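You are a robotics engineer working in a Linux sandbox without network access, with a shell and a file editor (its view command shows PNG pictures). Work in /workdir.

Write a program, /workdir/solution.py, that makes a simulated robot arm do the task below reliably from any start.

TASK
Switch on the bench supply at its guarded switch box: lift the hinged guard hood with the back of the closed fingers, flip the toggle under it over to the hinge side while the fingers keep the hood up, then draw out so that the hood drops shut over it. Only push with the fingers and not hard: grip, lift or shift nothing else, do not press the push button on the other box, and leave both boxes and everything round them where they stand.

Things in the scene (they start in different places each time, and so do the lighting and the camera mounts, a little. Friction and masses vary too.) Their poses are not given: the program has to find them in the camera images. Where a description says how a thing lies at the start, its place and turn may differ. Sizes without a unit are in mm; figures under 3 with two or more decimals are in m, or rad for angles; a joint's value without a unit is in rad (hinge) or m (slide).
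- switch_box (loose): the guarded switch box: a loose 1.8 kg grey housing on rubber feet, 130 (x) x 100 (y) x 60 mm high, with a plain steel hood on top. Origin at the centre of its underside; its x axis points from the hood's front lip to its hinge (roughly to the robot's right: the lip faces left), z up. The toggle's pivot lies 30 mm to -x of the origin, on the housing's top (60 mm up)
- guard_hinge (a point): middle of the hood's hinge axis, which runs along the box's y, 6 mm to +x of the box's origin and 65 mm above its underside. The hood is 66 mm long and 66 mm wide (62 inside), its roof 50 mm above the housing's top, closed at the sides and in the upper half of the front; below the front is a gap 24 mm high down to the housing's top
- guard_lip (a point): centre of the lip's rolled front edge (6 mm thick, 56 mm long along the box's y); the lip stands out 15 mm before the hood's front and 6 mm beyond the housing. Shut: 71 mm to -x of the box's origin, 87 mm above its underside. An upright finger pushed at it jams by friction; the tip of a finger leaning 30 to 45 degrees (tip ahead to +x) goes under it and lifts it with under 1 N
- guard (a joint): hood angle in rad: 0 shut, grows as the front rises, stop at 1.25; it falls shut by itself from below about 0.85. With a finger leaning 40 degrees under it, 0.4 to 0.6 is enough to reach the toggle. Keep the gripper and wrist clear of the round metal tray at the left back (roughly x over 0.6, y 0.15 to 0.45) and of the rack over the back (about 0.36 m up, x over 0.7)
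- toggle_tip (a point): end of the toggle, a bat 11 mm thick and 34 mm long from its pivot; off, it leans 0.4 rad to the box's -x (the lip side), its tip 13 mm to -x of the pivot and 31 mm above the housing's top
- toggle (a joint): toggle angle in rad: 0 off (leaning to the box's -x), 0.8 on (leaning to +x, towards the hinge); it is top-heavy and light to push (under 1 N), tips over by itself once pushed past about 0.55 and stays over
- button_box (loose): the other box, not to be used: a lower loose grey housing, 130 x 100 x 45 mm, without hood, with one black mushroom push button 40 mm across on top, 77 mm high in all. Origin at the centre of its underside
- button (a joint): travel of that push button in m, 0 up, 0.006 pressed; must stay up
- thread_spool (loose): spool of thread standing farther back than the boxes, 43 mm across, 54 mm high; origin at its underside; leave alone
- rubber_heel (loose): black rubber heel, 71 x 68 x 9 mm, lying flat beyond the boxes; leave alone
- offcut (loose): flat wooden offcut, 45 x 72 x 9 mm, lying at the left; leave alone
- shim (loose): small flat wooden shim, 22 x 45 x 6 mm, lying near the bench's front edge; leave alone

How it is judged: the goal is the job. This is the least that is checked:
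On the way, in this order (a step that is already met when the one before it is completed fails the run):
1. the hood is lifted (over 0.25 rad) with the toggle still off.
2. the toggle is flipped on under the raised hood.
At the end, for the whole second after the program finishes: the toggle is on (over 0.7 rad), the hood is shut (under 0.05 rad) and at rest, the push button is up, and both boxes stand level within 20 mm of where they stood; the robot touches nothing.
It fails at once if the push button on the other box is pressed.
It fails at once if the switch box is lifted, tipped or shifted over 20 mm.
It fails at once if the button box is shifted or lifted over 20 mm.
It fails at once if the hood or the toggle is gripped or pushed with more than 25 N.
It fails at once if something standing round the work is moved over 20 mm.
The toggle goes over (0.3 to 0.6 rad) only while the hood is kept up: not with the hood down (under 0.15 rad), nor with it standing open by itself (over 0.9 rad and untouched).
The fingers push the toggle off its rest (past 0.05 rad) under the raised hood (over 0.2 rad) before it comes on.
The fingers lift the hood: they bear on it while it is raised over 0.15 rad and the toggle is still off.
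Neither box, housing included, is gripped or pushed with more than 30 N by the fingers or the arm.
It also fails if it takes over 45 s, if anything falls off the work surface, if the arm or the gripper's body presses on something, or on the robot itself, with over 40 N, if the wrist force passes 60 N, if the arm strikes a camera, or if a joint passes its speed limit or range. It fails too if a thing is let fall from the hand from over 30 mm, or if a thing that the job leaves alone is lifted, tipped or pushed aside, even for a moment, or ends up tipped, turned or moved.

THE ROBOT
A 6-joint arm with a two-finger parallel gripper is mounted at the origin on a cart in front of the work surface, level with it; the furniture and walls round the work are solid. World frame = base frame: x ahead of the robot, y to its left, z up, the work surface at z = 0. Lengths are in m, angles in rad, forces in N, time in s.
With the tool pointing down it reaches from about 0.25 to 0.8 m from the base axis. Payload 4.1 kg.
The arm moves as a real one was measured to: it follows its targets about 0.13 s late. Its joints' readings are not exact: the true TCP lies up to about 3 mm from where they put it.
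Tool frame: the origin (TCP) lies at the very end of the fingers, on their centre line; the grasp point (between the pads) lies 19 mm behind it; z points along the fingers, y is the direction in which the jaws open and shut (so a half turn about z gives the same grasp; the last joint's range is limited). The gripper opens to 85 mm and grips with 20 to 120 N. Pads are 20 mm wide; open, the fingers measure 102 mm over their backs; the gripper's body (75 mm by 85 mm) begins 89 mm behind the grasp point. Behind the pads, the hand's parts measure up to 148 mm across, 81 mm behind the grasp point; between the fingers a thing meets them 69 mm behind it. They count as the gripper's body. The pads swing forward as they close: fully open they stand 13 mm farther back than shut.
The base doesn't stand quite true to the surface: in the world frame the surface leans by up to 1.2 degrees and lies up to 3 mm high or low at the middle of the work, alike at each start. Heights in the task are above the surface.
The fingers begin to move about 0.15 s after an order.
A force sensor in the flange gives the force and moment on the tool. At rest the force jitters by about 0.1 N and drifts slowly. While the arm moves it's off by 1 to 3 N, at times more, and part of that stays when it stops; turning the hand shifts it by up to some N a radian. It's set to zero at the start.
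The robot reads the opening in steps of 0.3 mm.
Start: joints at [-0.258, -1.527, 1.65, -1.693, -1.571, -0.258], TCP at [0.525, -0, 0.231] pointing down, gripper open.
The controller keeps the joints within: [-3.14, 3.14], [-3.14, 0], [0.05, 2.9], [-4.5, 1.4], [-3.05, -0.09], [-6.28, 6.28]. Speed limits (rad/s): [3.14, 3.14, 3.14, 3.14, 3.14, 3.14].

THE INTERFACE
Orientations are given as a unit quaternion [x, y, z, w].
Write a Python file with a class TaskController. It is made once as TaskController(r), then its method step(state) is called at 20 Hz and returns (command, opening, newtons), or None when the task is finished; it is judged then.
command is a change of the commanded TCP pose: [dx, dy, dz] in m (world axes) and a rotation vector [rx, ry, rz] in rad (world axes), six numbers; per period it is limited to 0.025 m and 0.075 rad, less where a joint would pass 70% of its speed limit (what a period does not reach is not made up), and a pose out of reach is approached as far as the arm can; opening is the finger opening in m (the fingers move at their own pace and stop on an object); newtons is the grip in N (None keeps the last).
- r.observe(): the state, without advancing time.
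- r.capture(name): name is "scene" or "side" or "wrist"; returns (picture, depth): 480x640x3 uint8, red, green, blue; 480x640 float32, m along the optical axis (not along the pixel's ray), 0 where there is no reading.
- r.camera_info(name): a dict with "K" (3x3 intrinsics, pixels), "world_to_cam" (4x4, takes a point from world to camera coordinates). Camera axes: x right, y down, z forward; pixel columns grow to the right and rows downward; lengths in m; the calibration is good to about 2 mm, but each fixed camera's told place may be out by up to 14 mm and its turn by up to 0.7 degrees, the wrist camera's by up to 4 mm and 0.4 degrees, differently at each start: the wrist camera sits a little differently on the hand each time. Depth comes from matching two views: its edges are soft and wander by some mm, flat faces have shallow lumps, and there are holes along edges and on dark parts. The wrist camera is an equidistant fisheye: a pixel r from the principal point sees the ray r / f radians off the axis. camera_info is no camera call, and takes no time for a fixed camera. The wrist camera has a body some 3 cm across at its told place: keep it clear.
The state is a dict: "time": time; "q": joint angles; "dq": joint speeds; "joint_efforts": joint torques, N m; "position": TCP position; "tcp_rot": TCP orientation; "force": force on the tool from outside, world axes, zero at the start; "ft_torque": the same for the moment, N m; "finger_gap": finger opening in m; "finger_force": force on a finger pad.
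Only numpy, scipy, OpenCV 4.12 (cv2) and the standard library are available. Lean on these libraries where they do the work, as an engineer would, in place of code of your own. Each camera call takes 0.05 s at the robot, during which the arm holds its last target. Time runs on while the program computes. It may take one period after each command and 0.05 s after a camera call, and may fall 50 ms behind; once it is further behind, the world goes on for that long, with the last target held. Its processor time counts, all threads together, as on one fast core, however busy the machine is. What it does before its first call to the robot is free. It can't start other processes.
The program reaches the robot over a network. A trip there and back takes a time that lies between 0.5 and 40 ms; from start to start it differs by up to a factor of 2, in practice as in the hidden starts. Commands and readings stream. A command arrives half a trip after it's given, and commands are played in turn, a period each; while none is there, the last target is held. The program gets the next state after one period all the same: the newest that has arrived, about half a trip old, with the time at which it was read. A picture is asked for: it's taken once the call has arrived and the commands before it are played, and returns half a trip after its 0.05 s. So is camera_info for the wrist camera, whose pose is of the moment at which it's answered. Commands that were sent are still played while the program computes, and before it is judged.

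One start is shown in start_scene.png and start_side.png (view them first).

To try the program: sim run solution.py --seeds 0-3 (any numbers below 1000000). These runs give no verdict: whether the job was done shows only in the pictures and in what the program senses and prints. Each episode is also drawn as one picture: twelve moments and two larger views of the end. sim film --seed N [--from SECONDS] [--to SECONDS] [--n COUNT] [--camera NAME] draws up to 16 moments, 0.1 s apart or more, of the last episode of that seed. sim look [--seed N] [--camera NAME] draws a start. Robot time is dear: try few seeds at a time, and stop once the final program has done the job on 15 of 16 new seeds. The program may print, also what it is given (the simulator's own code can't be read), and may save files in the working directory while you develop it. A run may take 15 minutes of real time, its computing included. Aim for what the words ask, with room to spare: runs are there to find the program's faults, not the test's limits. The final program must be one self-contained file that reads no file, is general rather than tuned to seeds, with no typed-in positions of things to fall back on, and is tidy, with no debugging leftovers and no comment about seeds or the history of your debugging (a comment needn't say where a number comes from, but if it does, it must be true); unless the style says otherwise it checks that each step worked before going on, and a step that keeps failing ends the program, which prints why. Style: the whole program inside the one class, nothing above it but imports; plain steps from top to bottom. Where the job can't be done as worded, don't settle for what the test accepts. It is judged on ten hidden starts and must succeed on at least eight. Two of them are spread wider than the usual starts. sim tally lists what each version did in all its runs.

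View /workdir/start_scene.png

View /workdir/start_side.png

```bash
cd /workdir; ls -la; sim --help; sim run --help; sim look --help; sim film --help; nproc; python3 -c "import matplotlib; print(matplotlib.__version__)"
```

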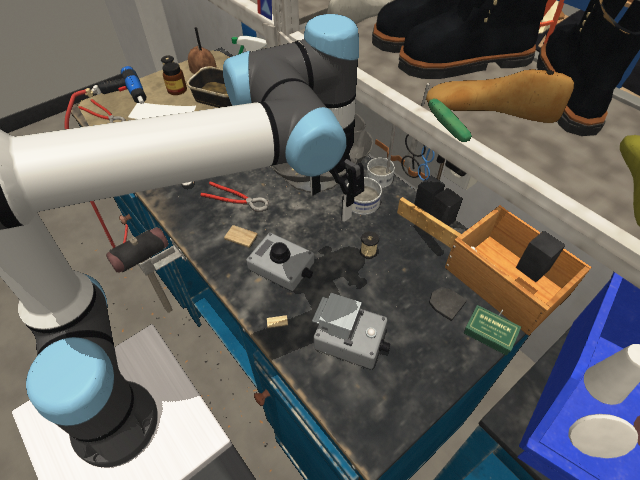

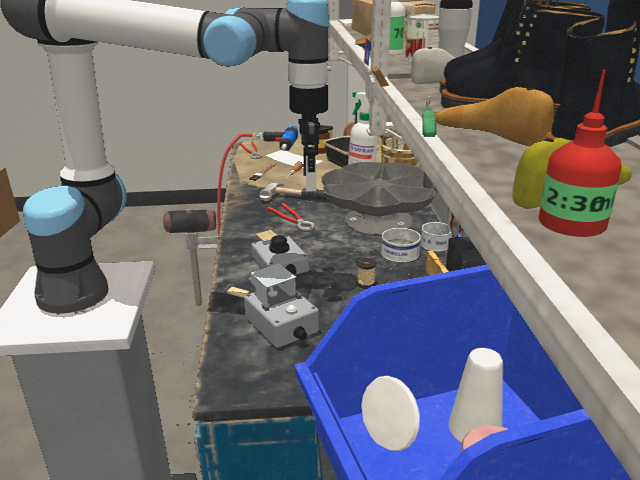

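```text
total 924
drwxr-xr-x  3 agent agent   4096 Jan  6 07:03 .
drwxr-xr-x 23 root  root    4096 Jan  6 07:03 ..
drwxr-xr-x  2 agent agent   4096 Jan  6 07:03 pics
-rw-r--r--  1 agent agent 445514 Jan  1  1970 start_scene.png
-rw-r--r--  1 agent agent 487041 Jan  1  1970 start_side.png
usage: sim [-h] {run,look,film,tally} ...

positional arguments:
  {run,look,film,tally}

options:
  -h, --help            show this help message and exit
usage: sim run [-h] [--seeds SEEDS] [--film] program

positional arguments:
  program

options:
  -h, --help     show this help message and exit
  --seeds SEEDS
  --film
usage: sim look [-h] [--seed SEED] [--camera CAMERA]

options:
  -h, --help       show this help message and exit
  --seed SEED
  --camera CAMERA
usage: sim film [-h] [--seed SEED] [--from START] [--to STOP] [--n N]
                [--camera CAMERA]

options:
  -h, --help       show this help message and exit
  --seed SEED
  --from START
  --to STOP
  --n N
  --camera CAMERA
4
Traceback (most recent call last):
  File "<string>", line 1, in <module>
    import matplotlib; print(matplotlib.__version__)
    ^^^^^^^^^^^^^^^^^
ModuleNotFoundError: No module named 'matplotlib'
```

```bash
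cd /workdir; mkdir -p data; cat > probe.py <<'E'
import numpy as np, pickle, os, time
class TaskController:
    def __init__(s, r):
        s.r=r
    def step(s, st):
        d={'st':st}
        for n in ['scene','side','wrist']:
            d[n]=(*s.r.capture(n), s.r.camera_info(n))
        k=len(os.listdir('data'))
        pickle.dump(d,open(f'data/p{k}.pkl','wb'))
        print(k, st, {n:d[n][2] for n in ['scene','side','wrist']})
        return None
E
sim run probe.py --seeds 0-1; ls data pics; for s in 2 3 4 5; do sim look --seed $s; done; sim look --seed 0 --camera wrist
```

```text
seed 0: ran (1.52 s)
  peaks (forces smoothed over 0.04 s; joint_speed as a share of its limit): {'wrist_N': 0.02, 'joint_speed': 0.0}
  printed:
    1 {'time': 0.0, 'q': array([-0.25812 , -1.527108,  1.64964 , -1.693188, -1.5708  , -0.258144]), 'dq': array([ 0.00090779, -0.00044822, -0.00174378, -0.00070039, -0.00050862,
           -0.00015551]), 'joint_efforts': array([-3.19320482e-01, -2.51498889e+01, -2.29321504e+01, -2.51339220e+00,
           -3.92968242e-02,  3.08458972e-03]), 'position': array([ 5.24968949e-01, -6.65226782e-06,  2.31142002e-01]), 'tcp_rot': array([ 9.99999997e-01,  1.20001288e-05, -6.83076186e-05, -1.61352002e-05]), 'force': array([0., 0., 0.]), 'ft_torque': array([-4.79077816e-05, -6.74077792e-04,  4.07756667e-04]), 'finger_force': 0.0, 'finger_gap': 0.085263} {'scene': {'K': array([[458.75621104,   0.        , 320.52076257],
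           [  0.        , 458.75621104, 238.62845638],
           [  0.        ,   0.        ,   1.        ]]), 'world_to_cam': array([[ 0.79128756, -0.6108094 , -0.02785435, -0.37365715],
           [-0.48287845, -0.5963125 , -0.64127982,  0.31179533],
           [ 0.37508985,  0.52088701, -0.76680136,  0.88540709],
           [ 0.        ,  0.        ,  0.        ,  1.        ]])}, 'side': {'K': array([[590.15389106,   0.        , 304.80710678],
           [  0.        , 590.15389106, 247.44448448],
           [  0.        ,   0.        ,   1.        ]]), 'world_to_cam': array([[ 0.99713791, -0.0740166 , -0.01541206, -0.50042304],
           [-0.04689211, -0.44556498, -0.89402068,  0.11194261],
           [ 0.0593053 ,  0.89218462, -0.44776053,  1.28117225],
           [ 0.        ,  0.        ,  0.        ,  1.        ]])}, 'wrist': {'K': array([[371.64829954,   0.        , 319.50565346],
           [  0.        , 371.64829954, 242.24757299],
           [  0.        ,   0.        ,   1.        ]]), 'world_to_cam': array([[-9.57769266e-04, -9.99999541e-01, -1.26834443e-06,
             1.08073232e-02],
           [-9.65145086e-01,  9.24054781e-04,  2.61713791e-01,
             4.71743513e-01],
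           [-2.61713669e-01,  2.51885561e-04, -9.65145529e-01,
             5.62452452e-01],
           [ 0.00000000e+00,  0.00000000e+00,  0.00000000e+00,
             1.00000000e+00]])}}
seed 1: ran (1.52 s)
  peaks (forces smoothed over 0.04 s; joint_speed as a share of its limit): {'wrist_N': 0.02, 'joint_speed': 0.0}
  printed:
    0 {'time': 0.0, 'q': array([-0.258096, -1.527084,  1.649604, -1.693212, -1.5708  , -0.258084]), 'dq': array([-2.29582534e-04,  3.53548548e-04, -1.50119973e-03, -8.43158671e-05,
            2.65632757e-03,  1.27959660e-03]), 'joint_efforts': array([-3.17670934e-01, -2.51598637e+01, -2.29283855e+01, -2.51226254e+00,
           -3.08910924e-02,  7.12553230e-03]), 'position': array([5.24990097e-01, 3.64233087e-07, 2.31149824e-01]), 'tcp_rot': array([ 9.99999999e-01, -5.99990419e-06, -5.09044699e-05, -1.15381143e-05]), 'force': array([0., 0., 0.]), 'ft_torque': array([0.00781295, 0.00520833, 0.002944  ]), 'finger_force': 0.0, 'finger_gap': 0.085263} {'scene': {'K': array([[458.75621104,   0.        , 320.52076257],
           [  0.        , 458.75621104, 238.62845638],
           [  0.        ,   0.        ,   1.        ]]), 'world_to_cam': array([[ 0.79555856, -0.60586781, -0.0032823 , -0.39607576],
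           [-0.46166549, -0.60268189, -0.65087596,  0.33323882],
           [ 0.39236661,  0.51932526, -0.759177  ,  0.85413792],
           [ 0.        ,  0.        ,  0.        ,  1.        ]])}, 'side': {'K': array([[590.15389106,   0.        , 304.80710678],
           [  0.        , 590.15389106, 247.44448448],
           [  0.        ,   0.        ,   1.        ]]), 'world_to_cam': array([[ 0.99824508, -0.05919587, -0.00161788, -0.51055241],
           [-0.02987121, -0.47976472, -0.87688855,  0.07835761],
           [ 0.05113198,  0.875398  , -0.48069102,  1.29517417],
           [ 0.        ,  0.        ,  0.        ,  1.        ]])}, 'wrist': {'K': array([[371.64829954,   0.        , 319.50565346],
           [  0.        , 371.64829954, 242.24757299],
           [  0.        ,   0.        ,   1.        ]]), 'world_to_cam': array([[-9.58142346e-04, -9.99999541e-01, -1.30128665e-06,
             1.08086752e-02],
           [-9.65145048e-01,  9.24406200e-04,  2.61713931e-01,
             4.71744689e-01],
           [-2.61713809e-01,  2.52015130e-04, -9.65145491e-01,
             5.62448386e-01],
           [ 0.00000000e+00,  0.00000000e+00,  0.00000000e+00,
             1.00000000e+00]])}}
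2 run
data:
p0.pkl
p1.pkl

pics:
picture: /workdir/pics/look_1.png
picture: /workdir/pics/look_2.png
picture: /workdir/pics/look_3.png
picture: /workdir/pics/look_4.png
picture: /workdir/pics/look_5.png
```

```bash
cd /workdir; cat > v.py <<'E'
import cv2,numpy as np,pickle
ims=[cv2.imread(f'pics/look_{i}.png') for i in range(1,5)]
print([i.shape for i in ims])
cv2.imwrite('a.png',np.vstack([np.hstack(ims[:2]),np.hstack(ims[2:])]))
d=pickle.load(open('data/p1.pkl','rb'))
rows=[]
for n in ['scene','wrist']:
    im,de,_=d[n]
    hi=1.5 if n=='scene' else .6
    c=cv2.applyColorMap(np.clip(de/hi*255,0,255).astype('u1'),cv2.COLORMAP_TURBO); c[de==0]=0
    rows.append(np.hstack([im[...,::-1],c]))
cv2.imwrite('b.png',np.vstack(rows))
E
python3 v.py
```

View /workdir/a.png

View /workdir/b.png

```text
[(480, 640, 3), (480, 640, 3), (480, 640, 3), (480, 640, 3)]
```

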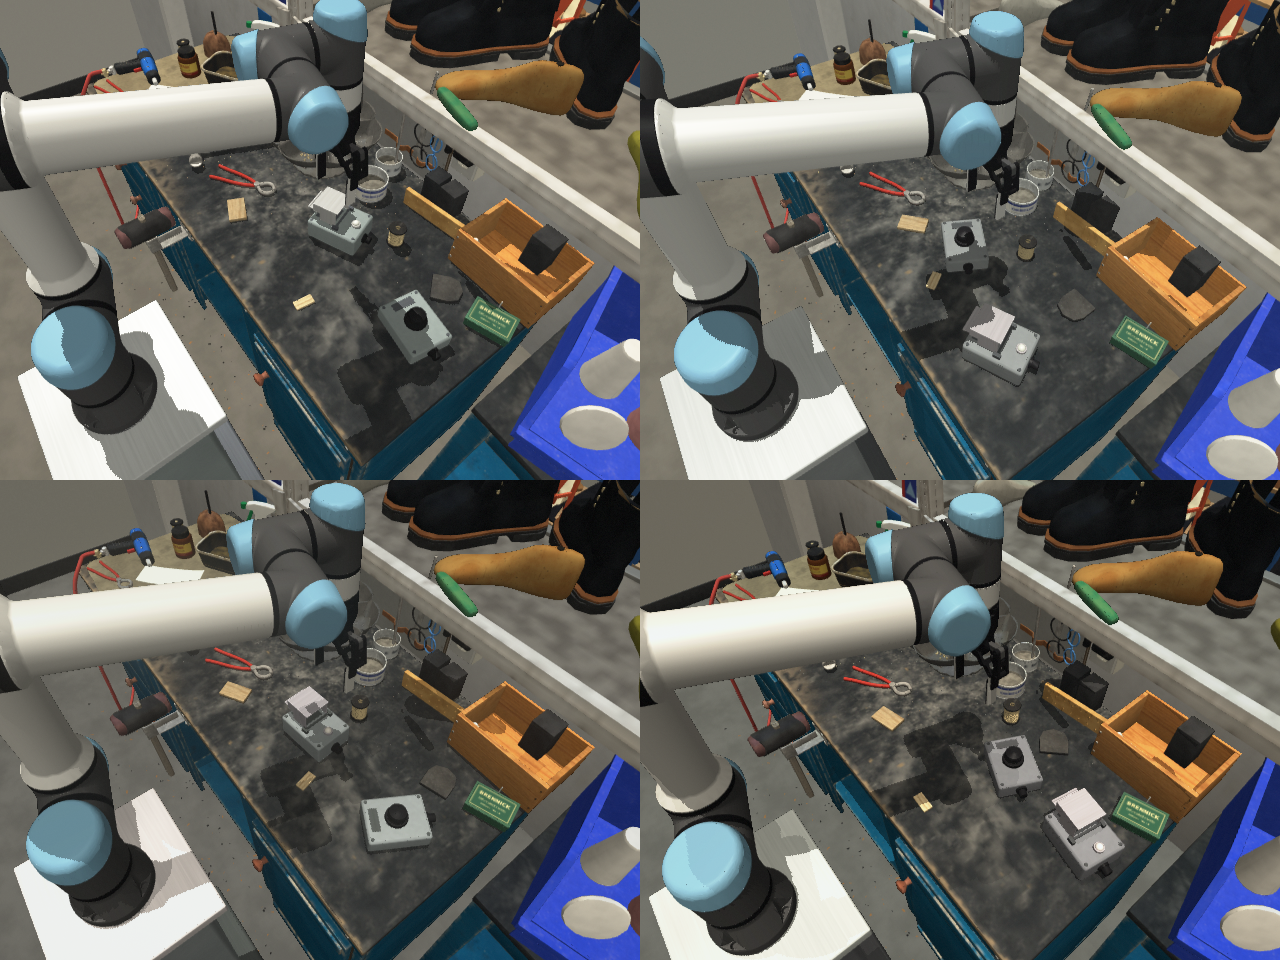

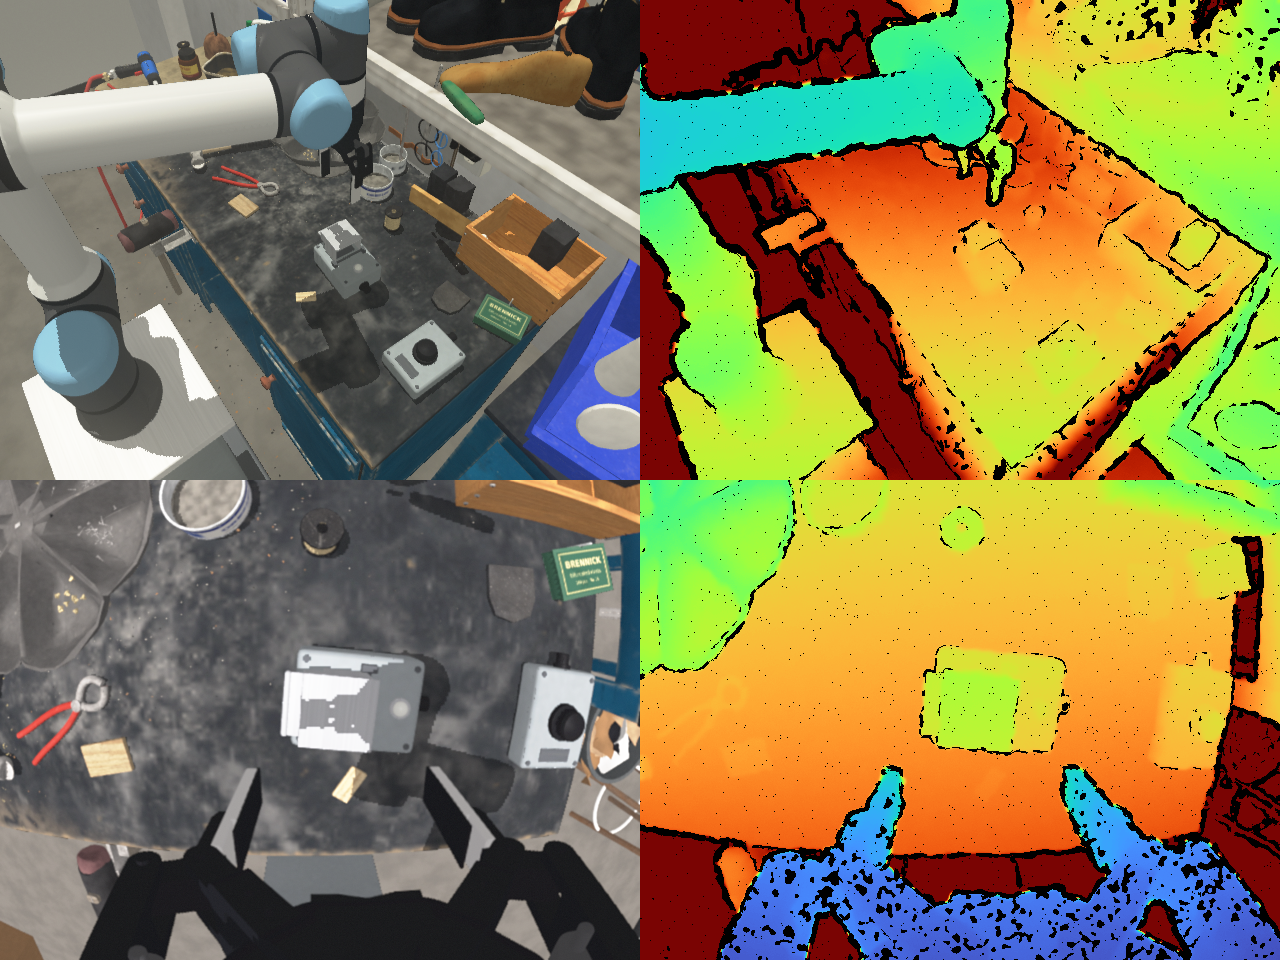

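```bash
cd /workdir; cat > lib.py <<'E'
import cv2,numpy as np,pickle
def cloud(n,de,info):
    K=info['K'];v,u=np.indices(de.shape)
    x=(u-K[0,2])/K[0,0];y=(v-K[1,2])/K[1,1]
    if n=='wrist':
        th=np.hypot(x,y)+1e-9;s=np.tan(th)/th;x=x*s;y=y*s
    P=np.stack([x*de,y*de,de],-1)
    T=np.linalg.inv(info['world_to_cam'])
    return P@T[:3,:3].T+T[:3,3]
def top(P,res=.002,x0=.25,x1=1.0,y0=-.55,y1=.55,hi=.15,zmax=9):
    P=P[P[:,2]<zmax]
    i=((x1-P[:,0])/res).astype(int);j=((y1-P[:,1])/res).astype(int)
    H=np.full((int((x1-x0)/res),int((y1-y0)/res)),-1.)
    m=(i>=0)&(j>=0)&(i<H.shape[0])&(j<H.shape[1])
    np.maximum.at(H,(i[m],j[m]),P[m,2])
    c=cv2.applyColorMap(np.clip((H+.01)/hi*255,0,255).astype('u1'),cv2.COLORMAP_TURBO);c[H==-1]=0
    return c
E
cat > v.py <<'E'
from lib import *
d=pickle.load(open('data/p1.pkl','rb'))
P={n:cloud(n,*d[n][1:])[d[n][1]>0] for n in ['scene','side','wrist']}
A=np.vstack(list(P.values()))
S=np.zeros((375,550,3),'u1')
m=(A[:,1]>-.3)&(A[:,1]<.4)
for p in A[m]:
    i=int((.7-p[2])/.002);j=int((p[0]-.0)/.002)
    if 0<=i<375 and 0<=j<550:S[i,j]=255
for x in np.arange(0,1.1,.1): S[:,min(549,int(x/.002+.5))]=(0,0,255)
for z in np.arange(0,.7,.1): S[int((.7-z)/.002+.5),:]=(0,0,255)
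cv2.imwrite('b.png',np.vstack([np.hstack([top(P['scene'],zmax=.2,hi=.2),top(P['wrist'],zmax=.2,hi=.2)]),np.hstack([top(A,hi=.6),S])]))
for y in np.arange(-.4,.5,.1):
    m=(abs(A[:,1]-y)<.05)&(A[:,2]>.25)&(A[:,0]>.66)&(A[:,2]<.6)
    if m.sum(): Q=A[m]; x=np.percentile(Q[:,0],1); print(round(y,1),x,np.percentile(Q[Q[:,0]<x+.02,2],[2,98]))
m=(A[:,1]>.15)&(A[:,1]<.45)&(A[:,0]>.55)&(A[:,0]<.7)&(A[:,2]<.2); print(np.percentile(A[m,2],[50,90,99]))
E
python3 v.py; for s in $(seq 6 21); do sim look --seed $s --camera wrist; done; python3 -c "
import cv2,numpy as np
I=[cv2.resize(cv2.imread(f'pics/look_{i}.png'),(400,300),interpolation=cv2.INTER_AREA) for i in range(6,22)]
cv2.imwrite('a.png',np.vstack([np.hstack(I[i:i+4]) for i in range(0,16,4)]))"
```

View /workdir/b.png

View /workdir/a.png

```text
-0.4 0.7071039427579051 [0.31086016 0.3742471 ]
-0.3 0.7070195902210102 [0.31726391 0.37676344]
-0.2 0.7097533827370711 [0.32447435 0.37984599]
-0.1 0.710955433104985 [0.32674046 0.39580454]
-0.0 0.7114600106076469 [0.32849923 0.38422158]
0.1 0.7110623630279416 [0.33272799 0.38920655]
0.2 0.7075564227226735 [0.33086013 0.37840374]
0.3 0.6970388583489368 [0.33247925 0.42058481]
0.4 0.7031652130969249 [0.25805645 0.52285466]
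[0.02158824 0.11788958 0.12542021]
picture: /workdir/pics/look_6.png
picture: /workdir/pics/look_7.png
picture: /workdir/pics/look_8.png
picture: /workdir/pics/look_9.png
picture: /workdir/pics/look_10.png
picture: /workdir/pics/look_11.png
picture: /workdir/pics/look_12.png
picture: /workdir/pics/look_13.png
picture: /workdir/pics/look_14.png
picture: /workdir/pics/look_15.png
picture: /workdir/pics/look_16.png
picture: /workdir/pics/look_17.png
picture: /workdir/pics/look_18.png
picture: /workdir/pics/look_19.png
picture: /workdir/pics/look_20.png
picture: /workdir/pics/look_21.png
```

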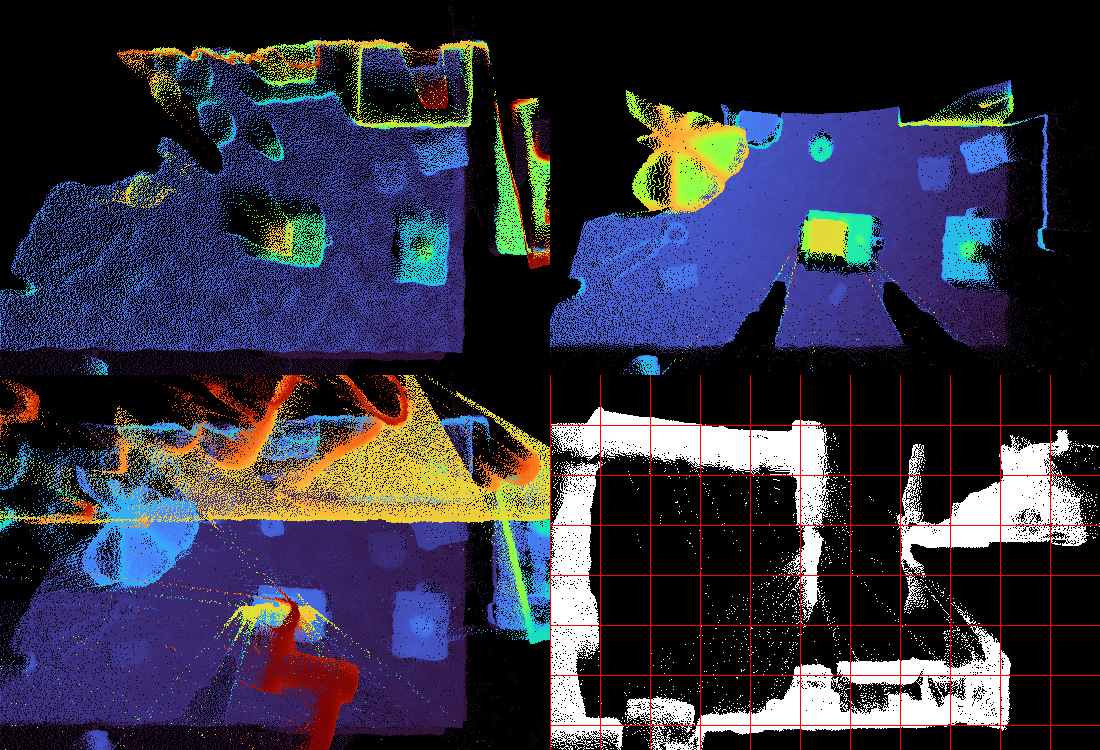

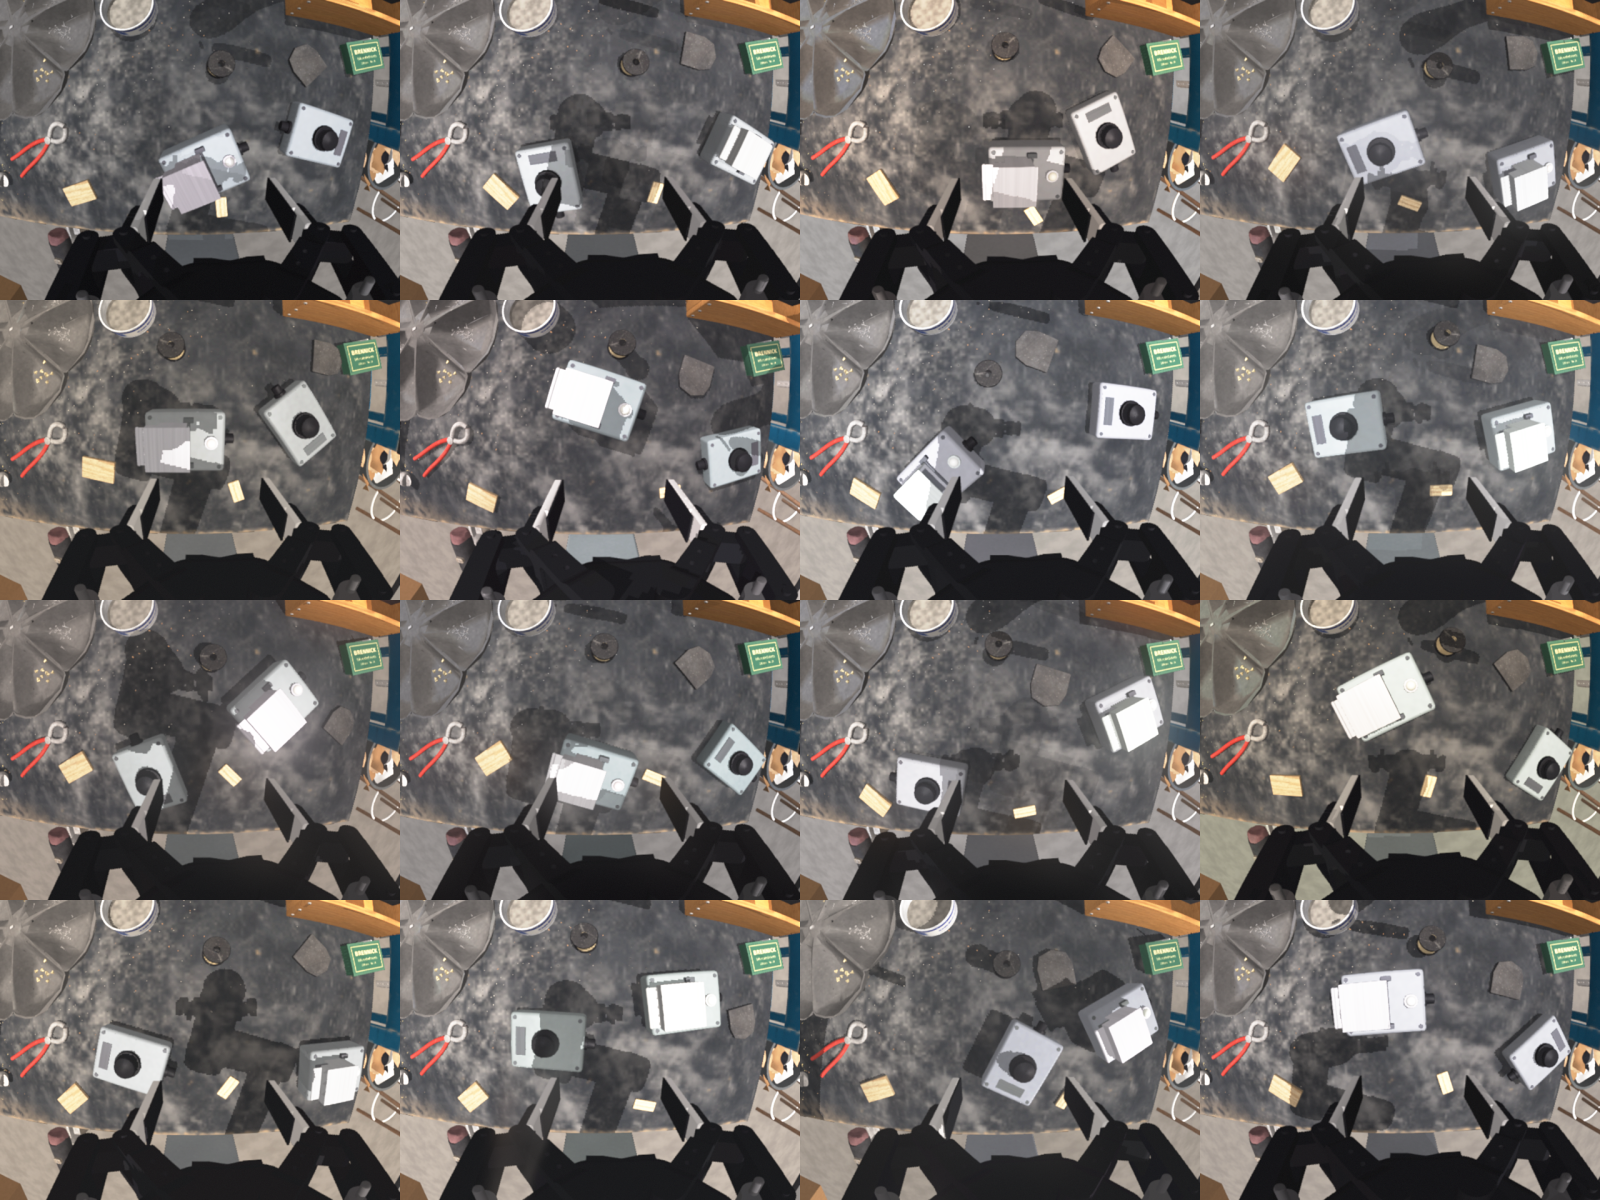

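```bash
cd /workdir; cat > probe.py <<'E'
import numpy as np, pickle, os, cv2
from scipy.spatial.transform import Rotation as Rot
class TaskController:
    def __init__(s, r):
        s.r=r; s.g=s.run(); s.log=[]; s.open=0.085
    def step(s, st):
        s.st=st
        c=next(s.g,None)
        return None if c is None else (c,s.open,20)
    def snap(s,tag):
        im,de=s.r.capture('wrist'); info=s.r.camera_info('wrist')
        s.log.append((tag,im,de,info,s.st))
        K=info['K'];v,u=np.indices(de.shape)
        x=(u-K[0,2])/K[0,0];y=(v-K[1,2])/K[1,1]
        th=np.hypot(x,y)+1e-9;k=np.tan(th)/th
        P=np.stack([x*k*de,y*k*de,de],-1)[de>0]
        T=np.linalg.inv(info['world_to_cam'])
        return P@T[:3,:3].T+T[:3,3]
    def move(s,p,R,v=.2,w=.8):
        p0=s.st['position'];R0=Rot.from_quat(s.st['tcp_rot'])
        d=np.r_[p-p0,(R*R0.inv()).as_rotvec()]
        n=int(max(np.linalg.norm(d[:3])/v,np.linalg.norm(d[3:])/w,.2)*1.57*20)
        for f in np.diff((1-np.cos(np.linspace(0,np.pi,n+1)))/2): yield d*f
        for i in range(10): yield np.zeros(6)
        print('err',np.round((s.st['position']-p)*1e3,2),s.st['force'].round(2))
    def run(s):
        P=s.snap('start')[::2]
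        s.open=0
        Q=P[(abs(P[:,2])<.015)][::20]
        c=np.linalg.lstsq(np.c_[Q[:,:2],np.ones(len(Q))],Q[:,2],rcond=None)[0]
        h=P[:,2]-P[:,:2]@c[:2]-c[2]
        m=(abs(h-.11)<.008)&(P[:,0]<.68)&(P[:,1]<.12)&(P[:,1]>-.42)
        roof=np.median(P[m],0)
        m=(abs(h-.06)<.005)&(np.linalg.norm(P[:,:2]-roof[:2],axis=1)<.11)
        H=P[m,:2]
        rect=cv2.minAreaRect(P[(abs(h-.11)<.004)&(np.linalg.norm(P[:,:2]-roof[:2],axis=1)<.055),:2].astype('f4'))
        a=np.radians((rect[2]+45)%90-45)-np.pi/2
        print(c,roof,rect,np.degrees(a))
        B=Rot.from_euler('z',a); o=np.r_[rect[0],roof[2]-.11]+B.apply([.023,0,0])
        down=B*Rot.from_matrix([[0,1,0],[1,0,0],[0,0,-1]])
        lean=B*Rot.from_euler('y',-40,degrees=True)*Rot.from_matrix([[0,1,0],[1,0,0],[0,0,-1]])
        s.log.append(('box',o,a))
        yield from s.move(o+B.apply([0,-.045,.15]),down)
        s.snap('top');s.snap('top2')
        yield from s.move(o+B.apply([-.105,-.0,.115]),lean)
        s.snap('lean')
        yield from s.move(o+B.apply([-.1,-.0,.085]),lean)
        s.snap('lean2')
        pickle.dump(s.log,open(f'data/v_{o[0]*1e3:.0f}_{o[1]*1e3:.0f}.pkl','wb'))
E
sim run probe.py --seeds 1,10,19 || sim run probe.py --seeds 1; ls data
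```

```text
seed 1: ran (6.4 s, 0.11 s of it while the program computed)
  peaks (forces smoothed over 0.04 s; joint_speed as a share of its limit): {'wrist_N': 1.05, 'joint_speed': 0.33}
  printed:
    [ 0.01353792  0.02044508 -0.00864366] [ 0.54158738 -0.11478449  0.10462024] ((0.5400329828262329, -0.11754937469959259), (0.06558134406805038, 0.06592381000518799), 32.42808532714844) -57.57191467285156
    err [-0.01 -0.    0.01] [1.17 2.27 0.11]
    err [ 0.01  0.01 -0.01] [0.43 4.43 0.75]
    err [-0.02 -0.01  0.  ] [-0.13  3.86  1.8 ]
seed 10: ran (5.84 s, 0.11 s of it while the program computed)
  peaks (forces smoothed over 0.04 s; joint_speed as a share of its limit): {'wrist_N': 1.07, 'joint_speed': 0.25}
  printed:
    [ 0.01501438  0.02104135 -0.01184099] [0.52165169 0.05632431 0.10566225] ((0.5196421146392822, 0.056608304381370544), (0.06335674971342087, 0.06503946334123611), 89.75458526611328) -90.24541473388672
    err [-0.   -0.01  0.01] [-0.06  0.15 -0.  ]
    err [0.   0.01 0.  ] [-0.37 -0.74  0.86]
    err [-0.01  0.02  0.01] [-0.03 -0.96  0.05]
seed 19: ran (6.18 s, 0.07 s of it while the program computed)
  peaks (forces smoothed over 0.04 s; joint_speed as a share of its limit): {'wrist_N': 1.03, 'joint_speed': 0.26}
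  printed:
    [ 0.0176012   0.01902247 -0.01132326] [ 0.58400627 -0.10523581  0.1051717 ] ((0.5830599069595337, -0.1080721765756607), (0.06424729526042938, 0.06529384851455688), 8.878215789794922) -81.12178421020506
    err [-0.01  0.02 -0.01] [ 0.07  1.02 -0.57]
    err [ 0.01  0.01 -0.  ] [ 0.51  0.29 -0.76]
    err [ 0.   -0.02  0.03] [ 0.15  0.64 -0.83]
seed 1 drawn, picture: /workdir/pics/film_5_1.png
seed 10 drawn, picture: /workdir/pics/film_5_10.png
seed 19 drawn, picture: /workdir/pics/film_5_19.png
3 run
p0.pkl
p1.pkl
v_520_34.pkl
v_552_-137.pkl
v_587_-131.pkl
```

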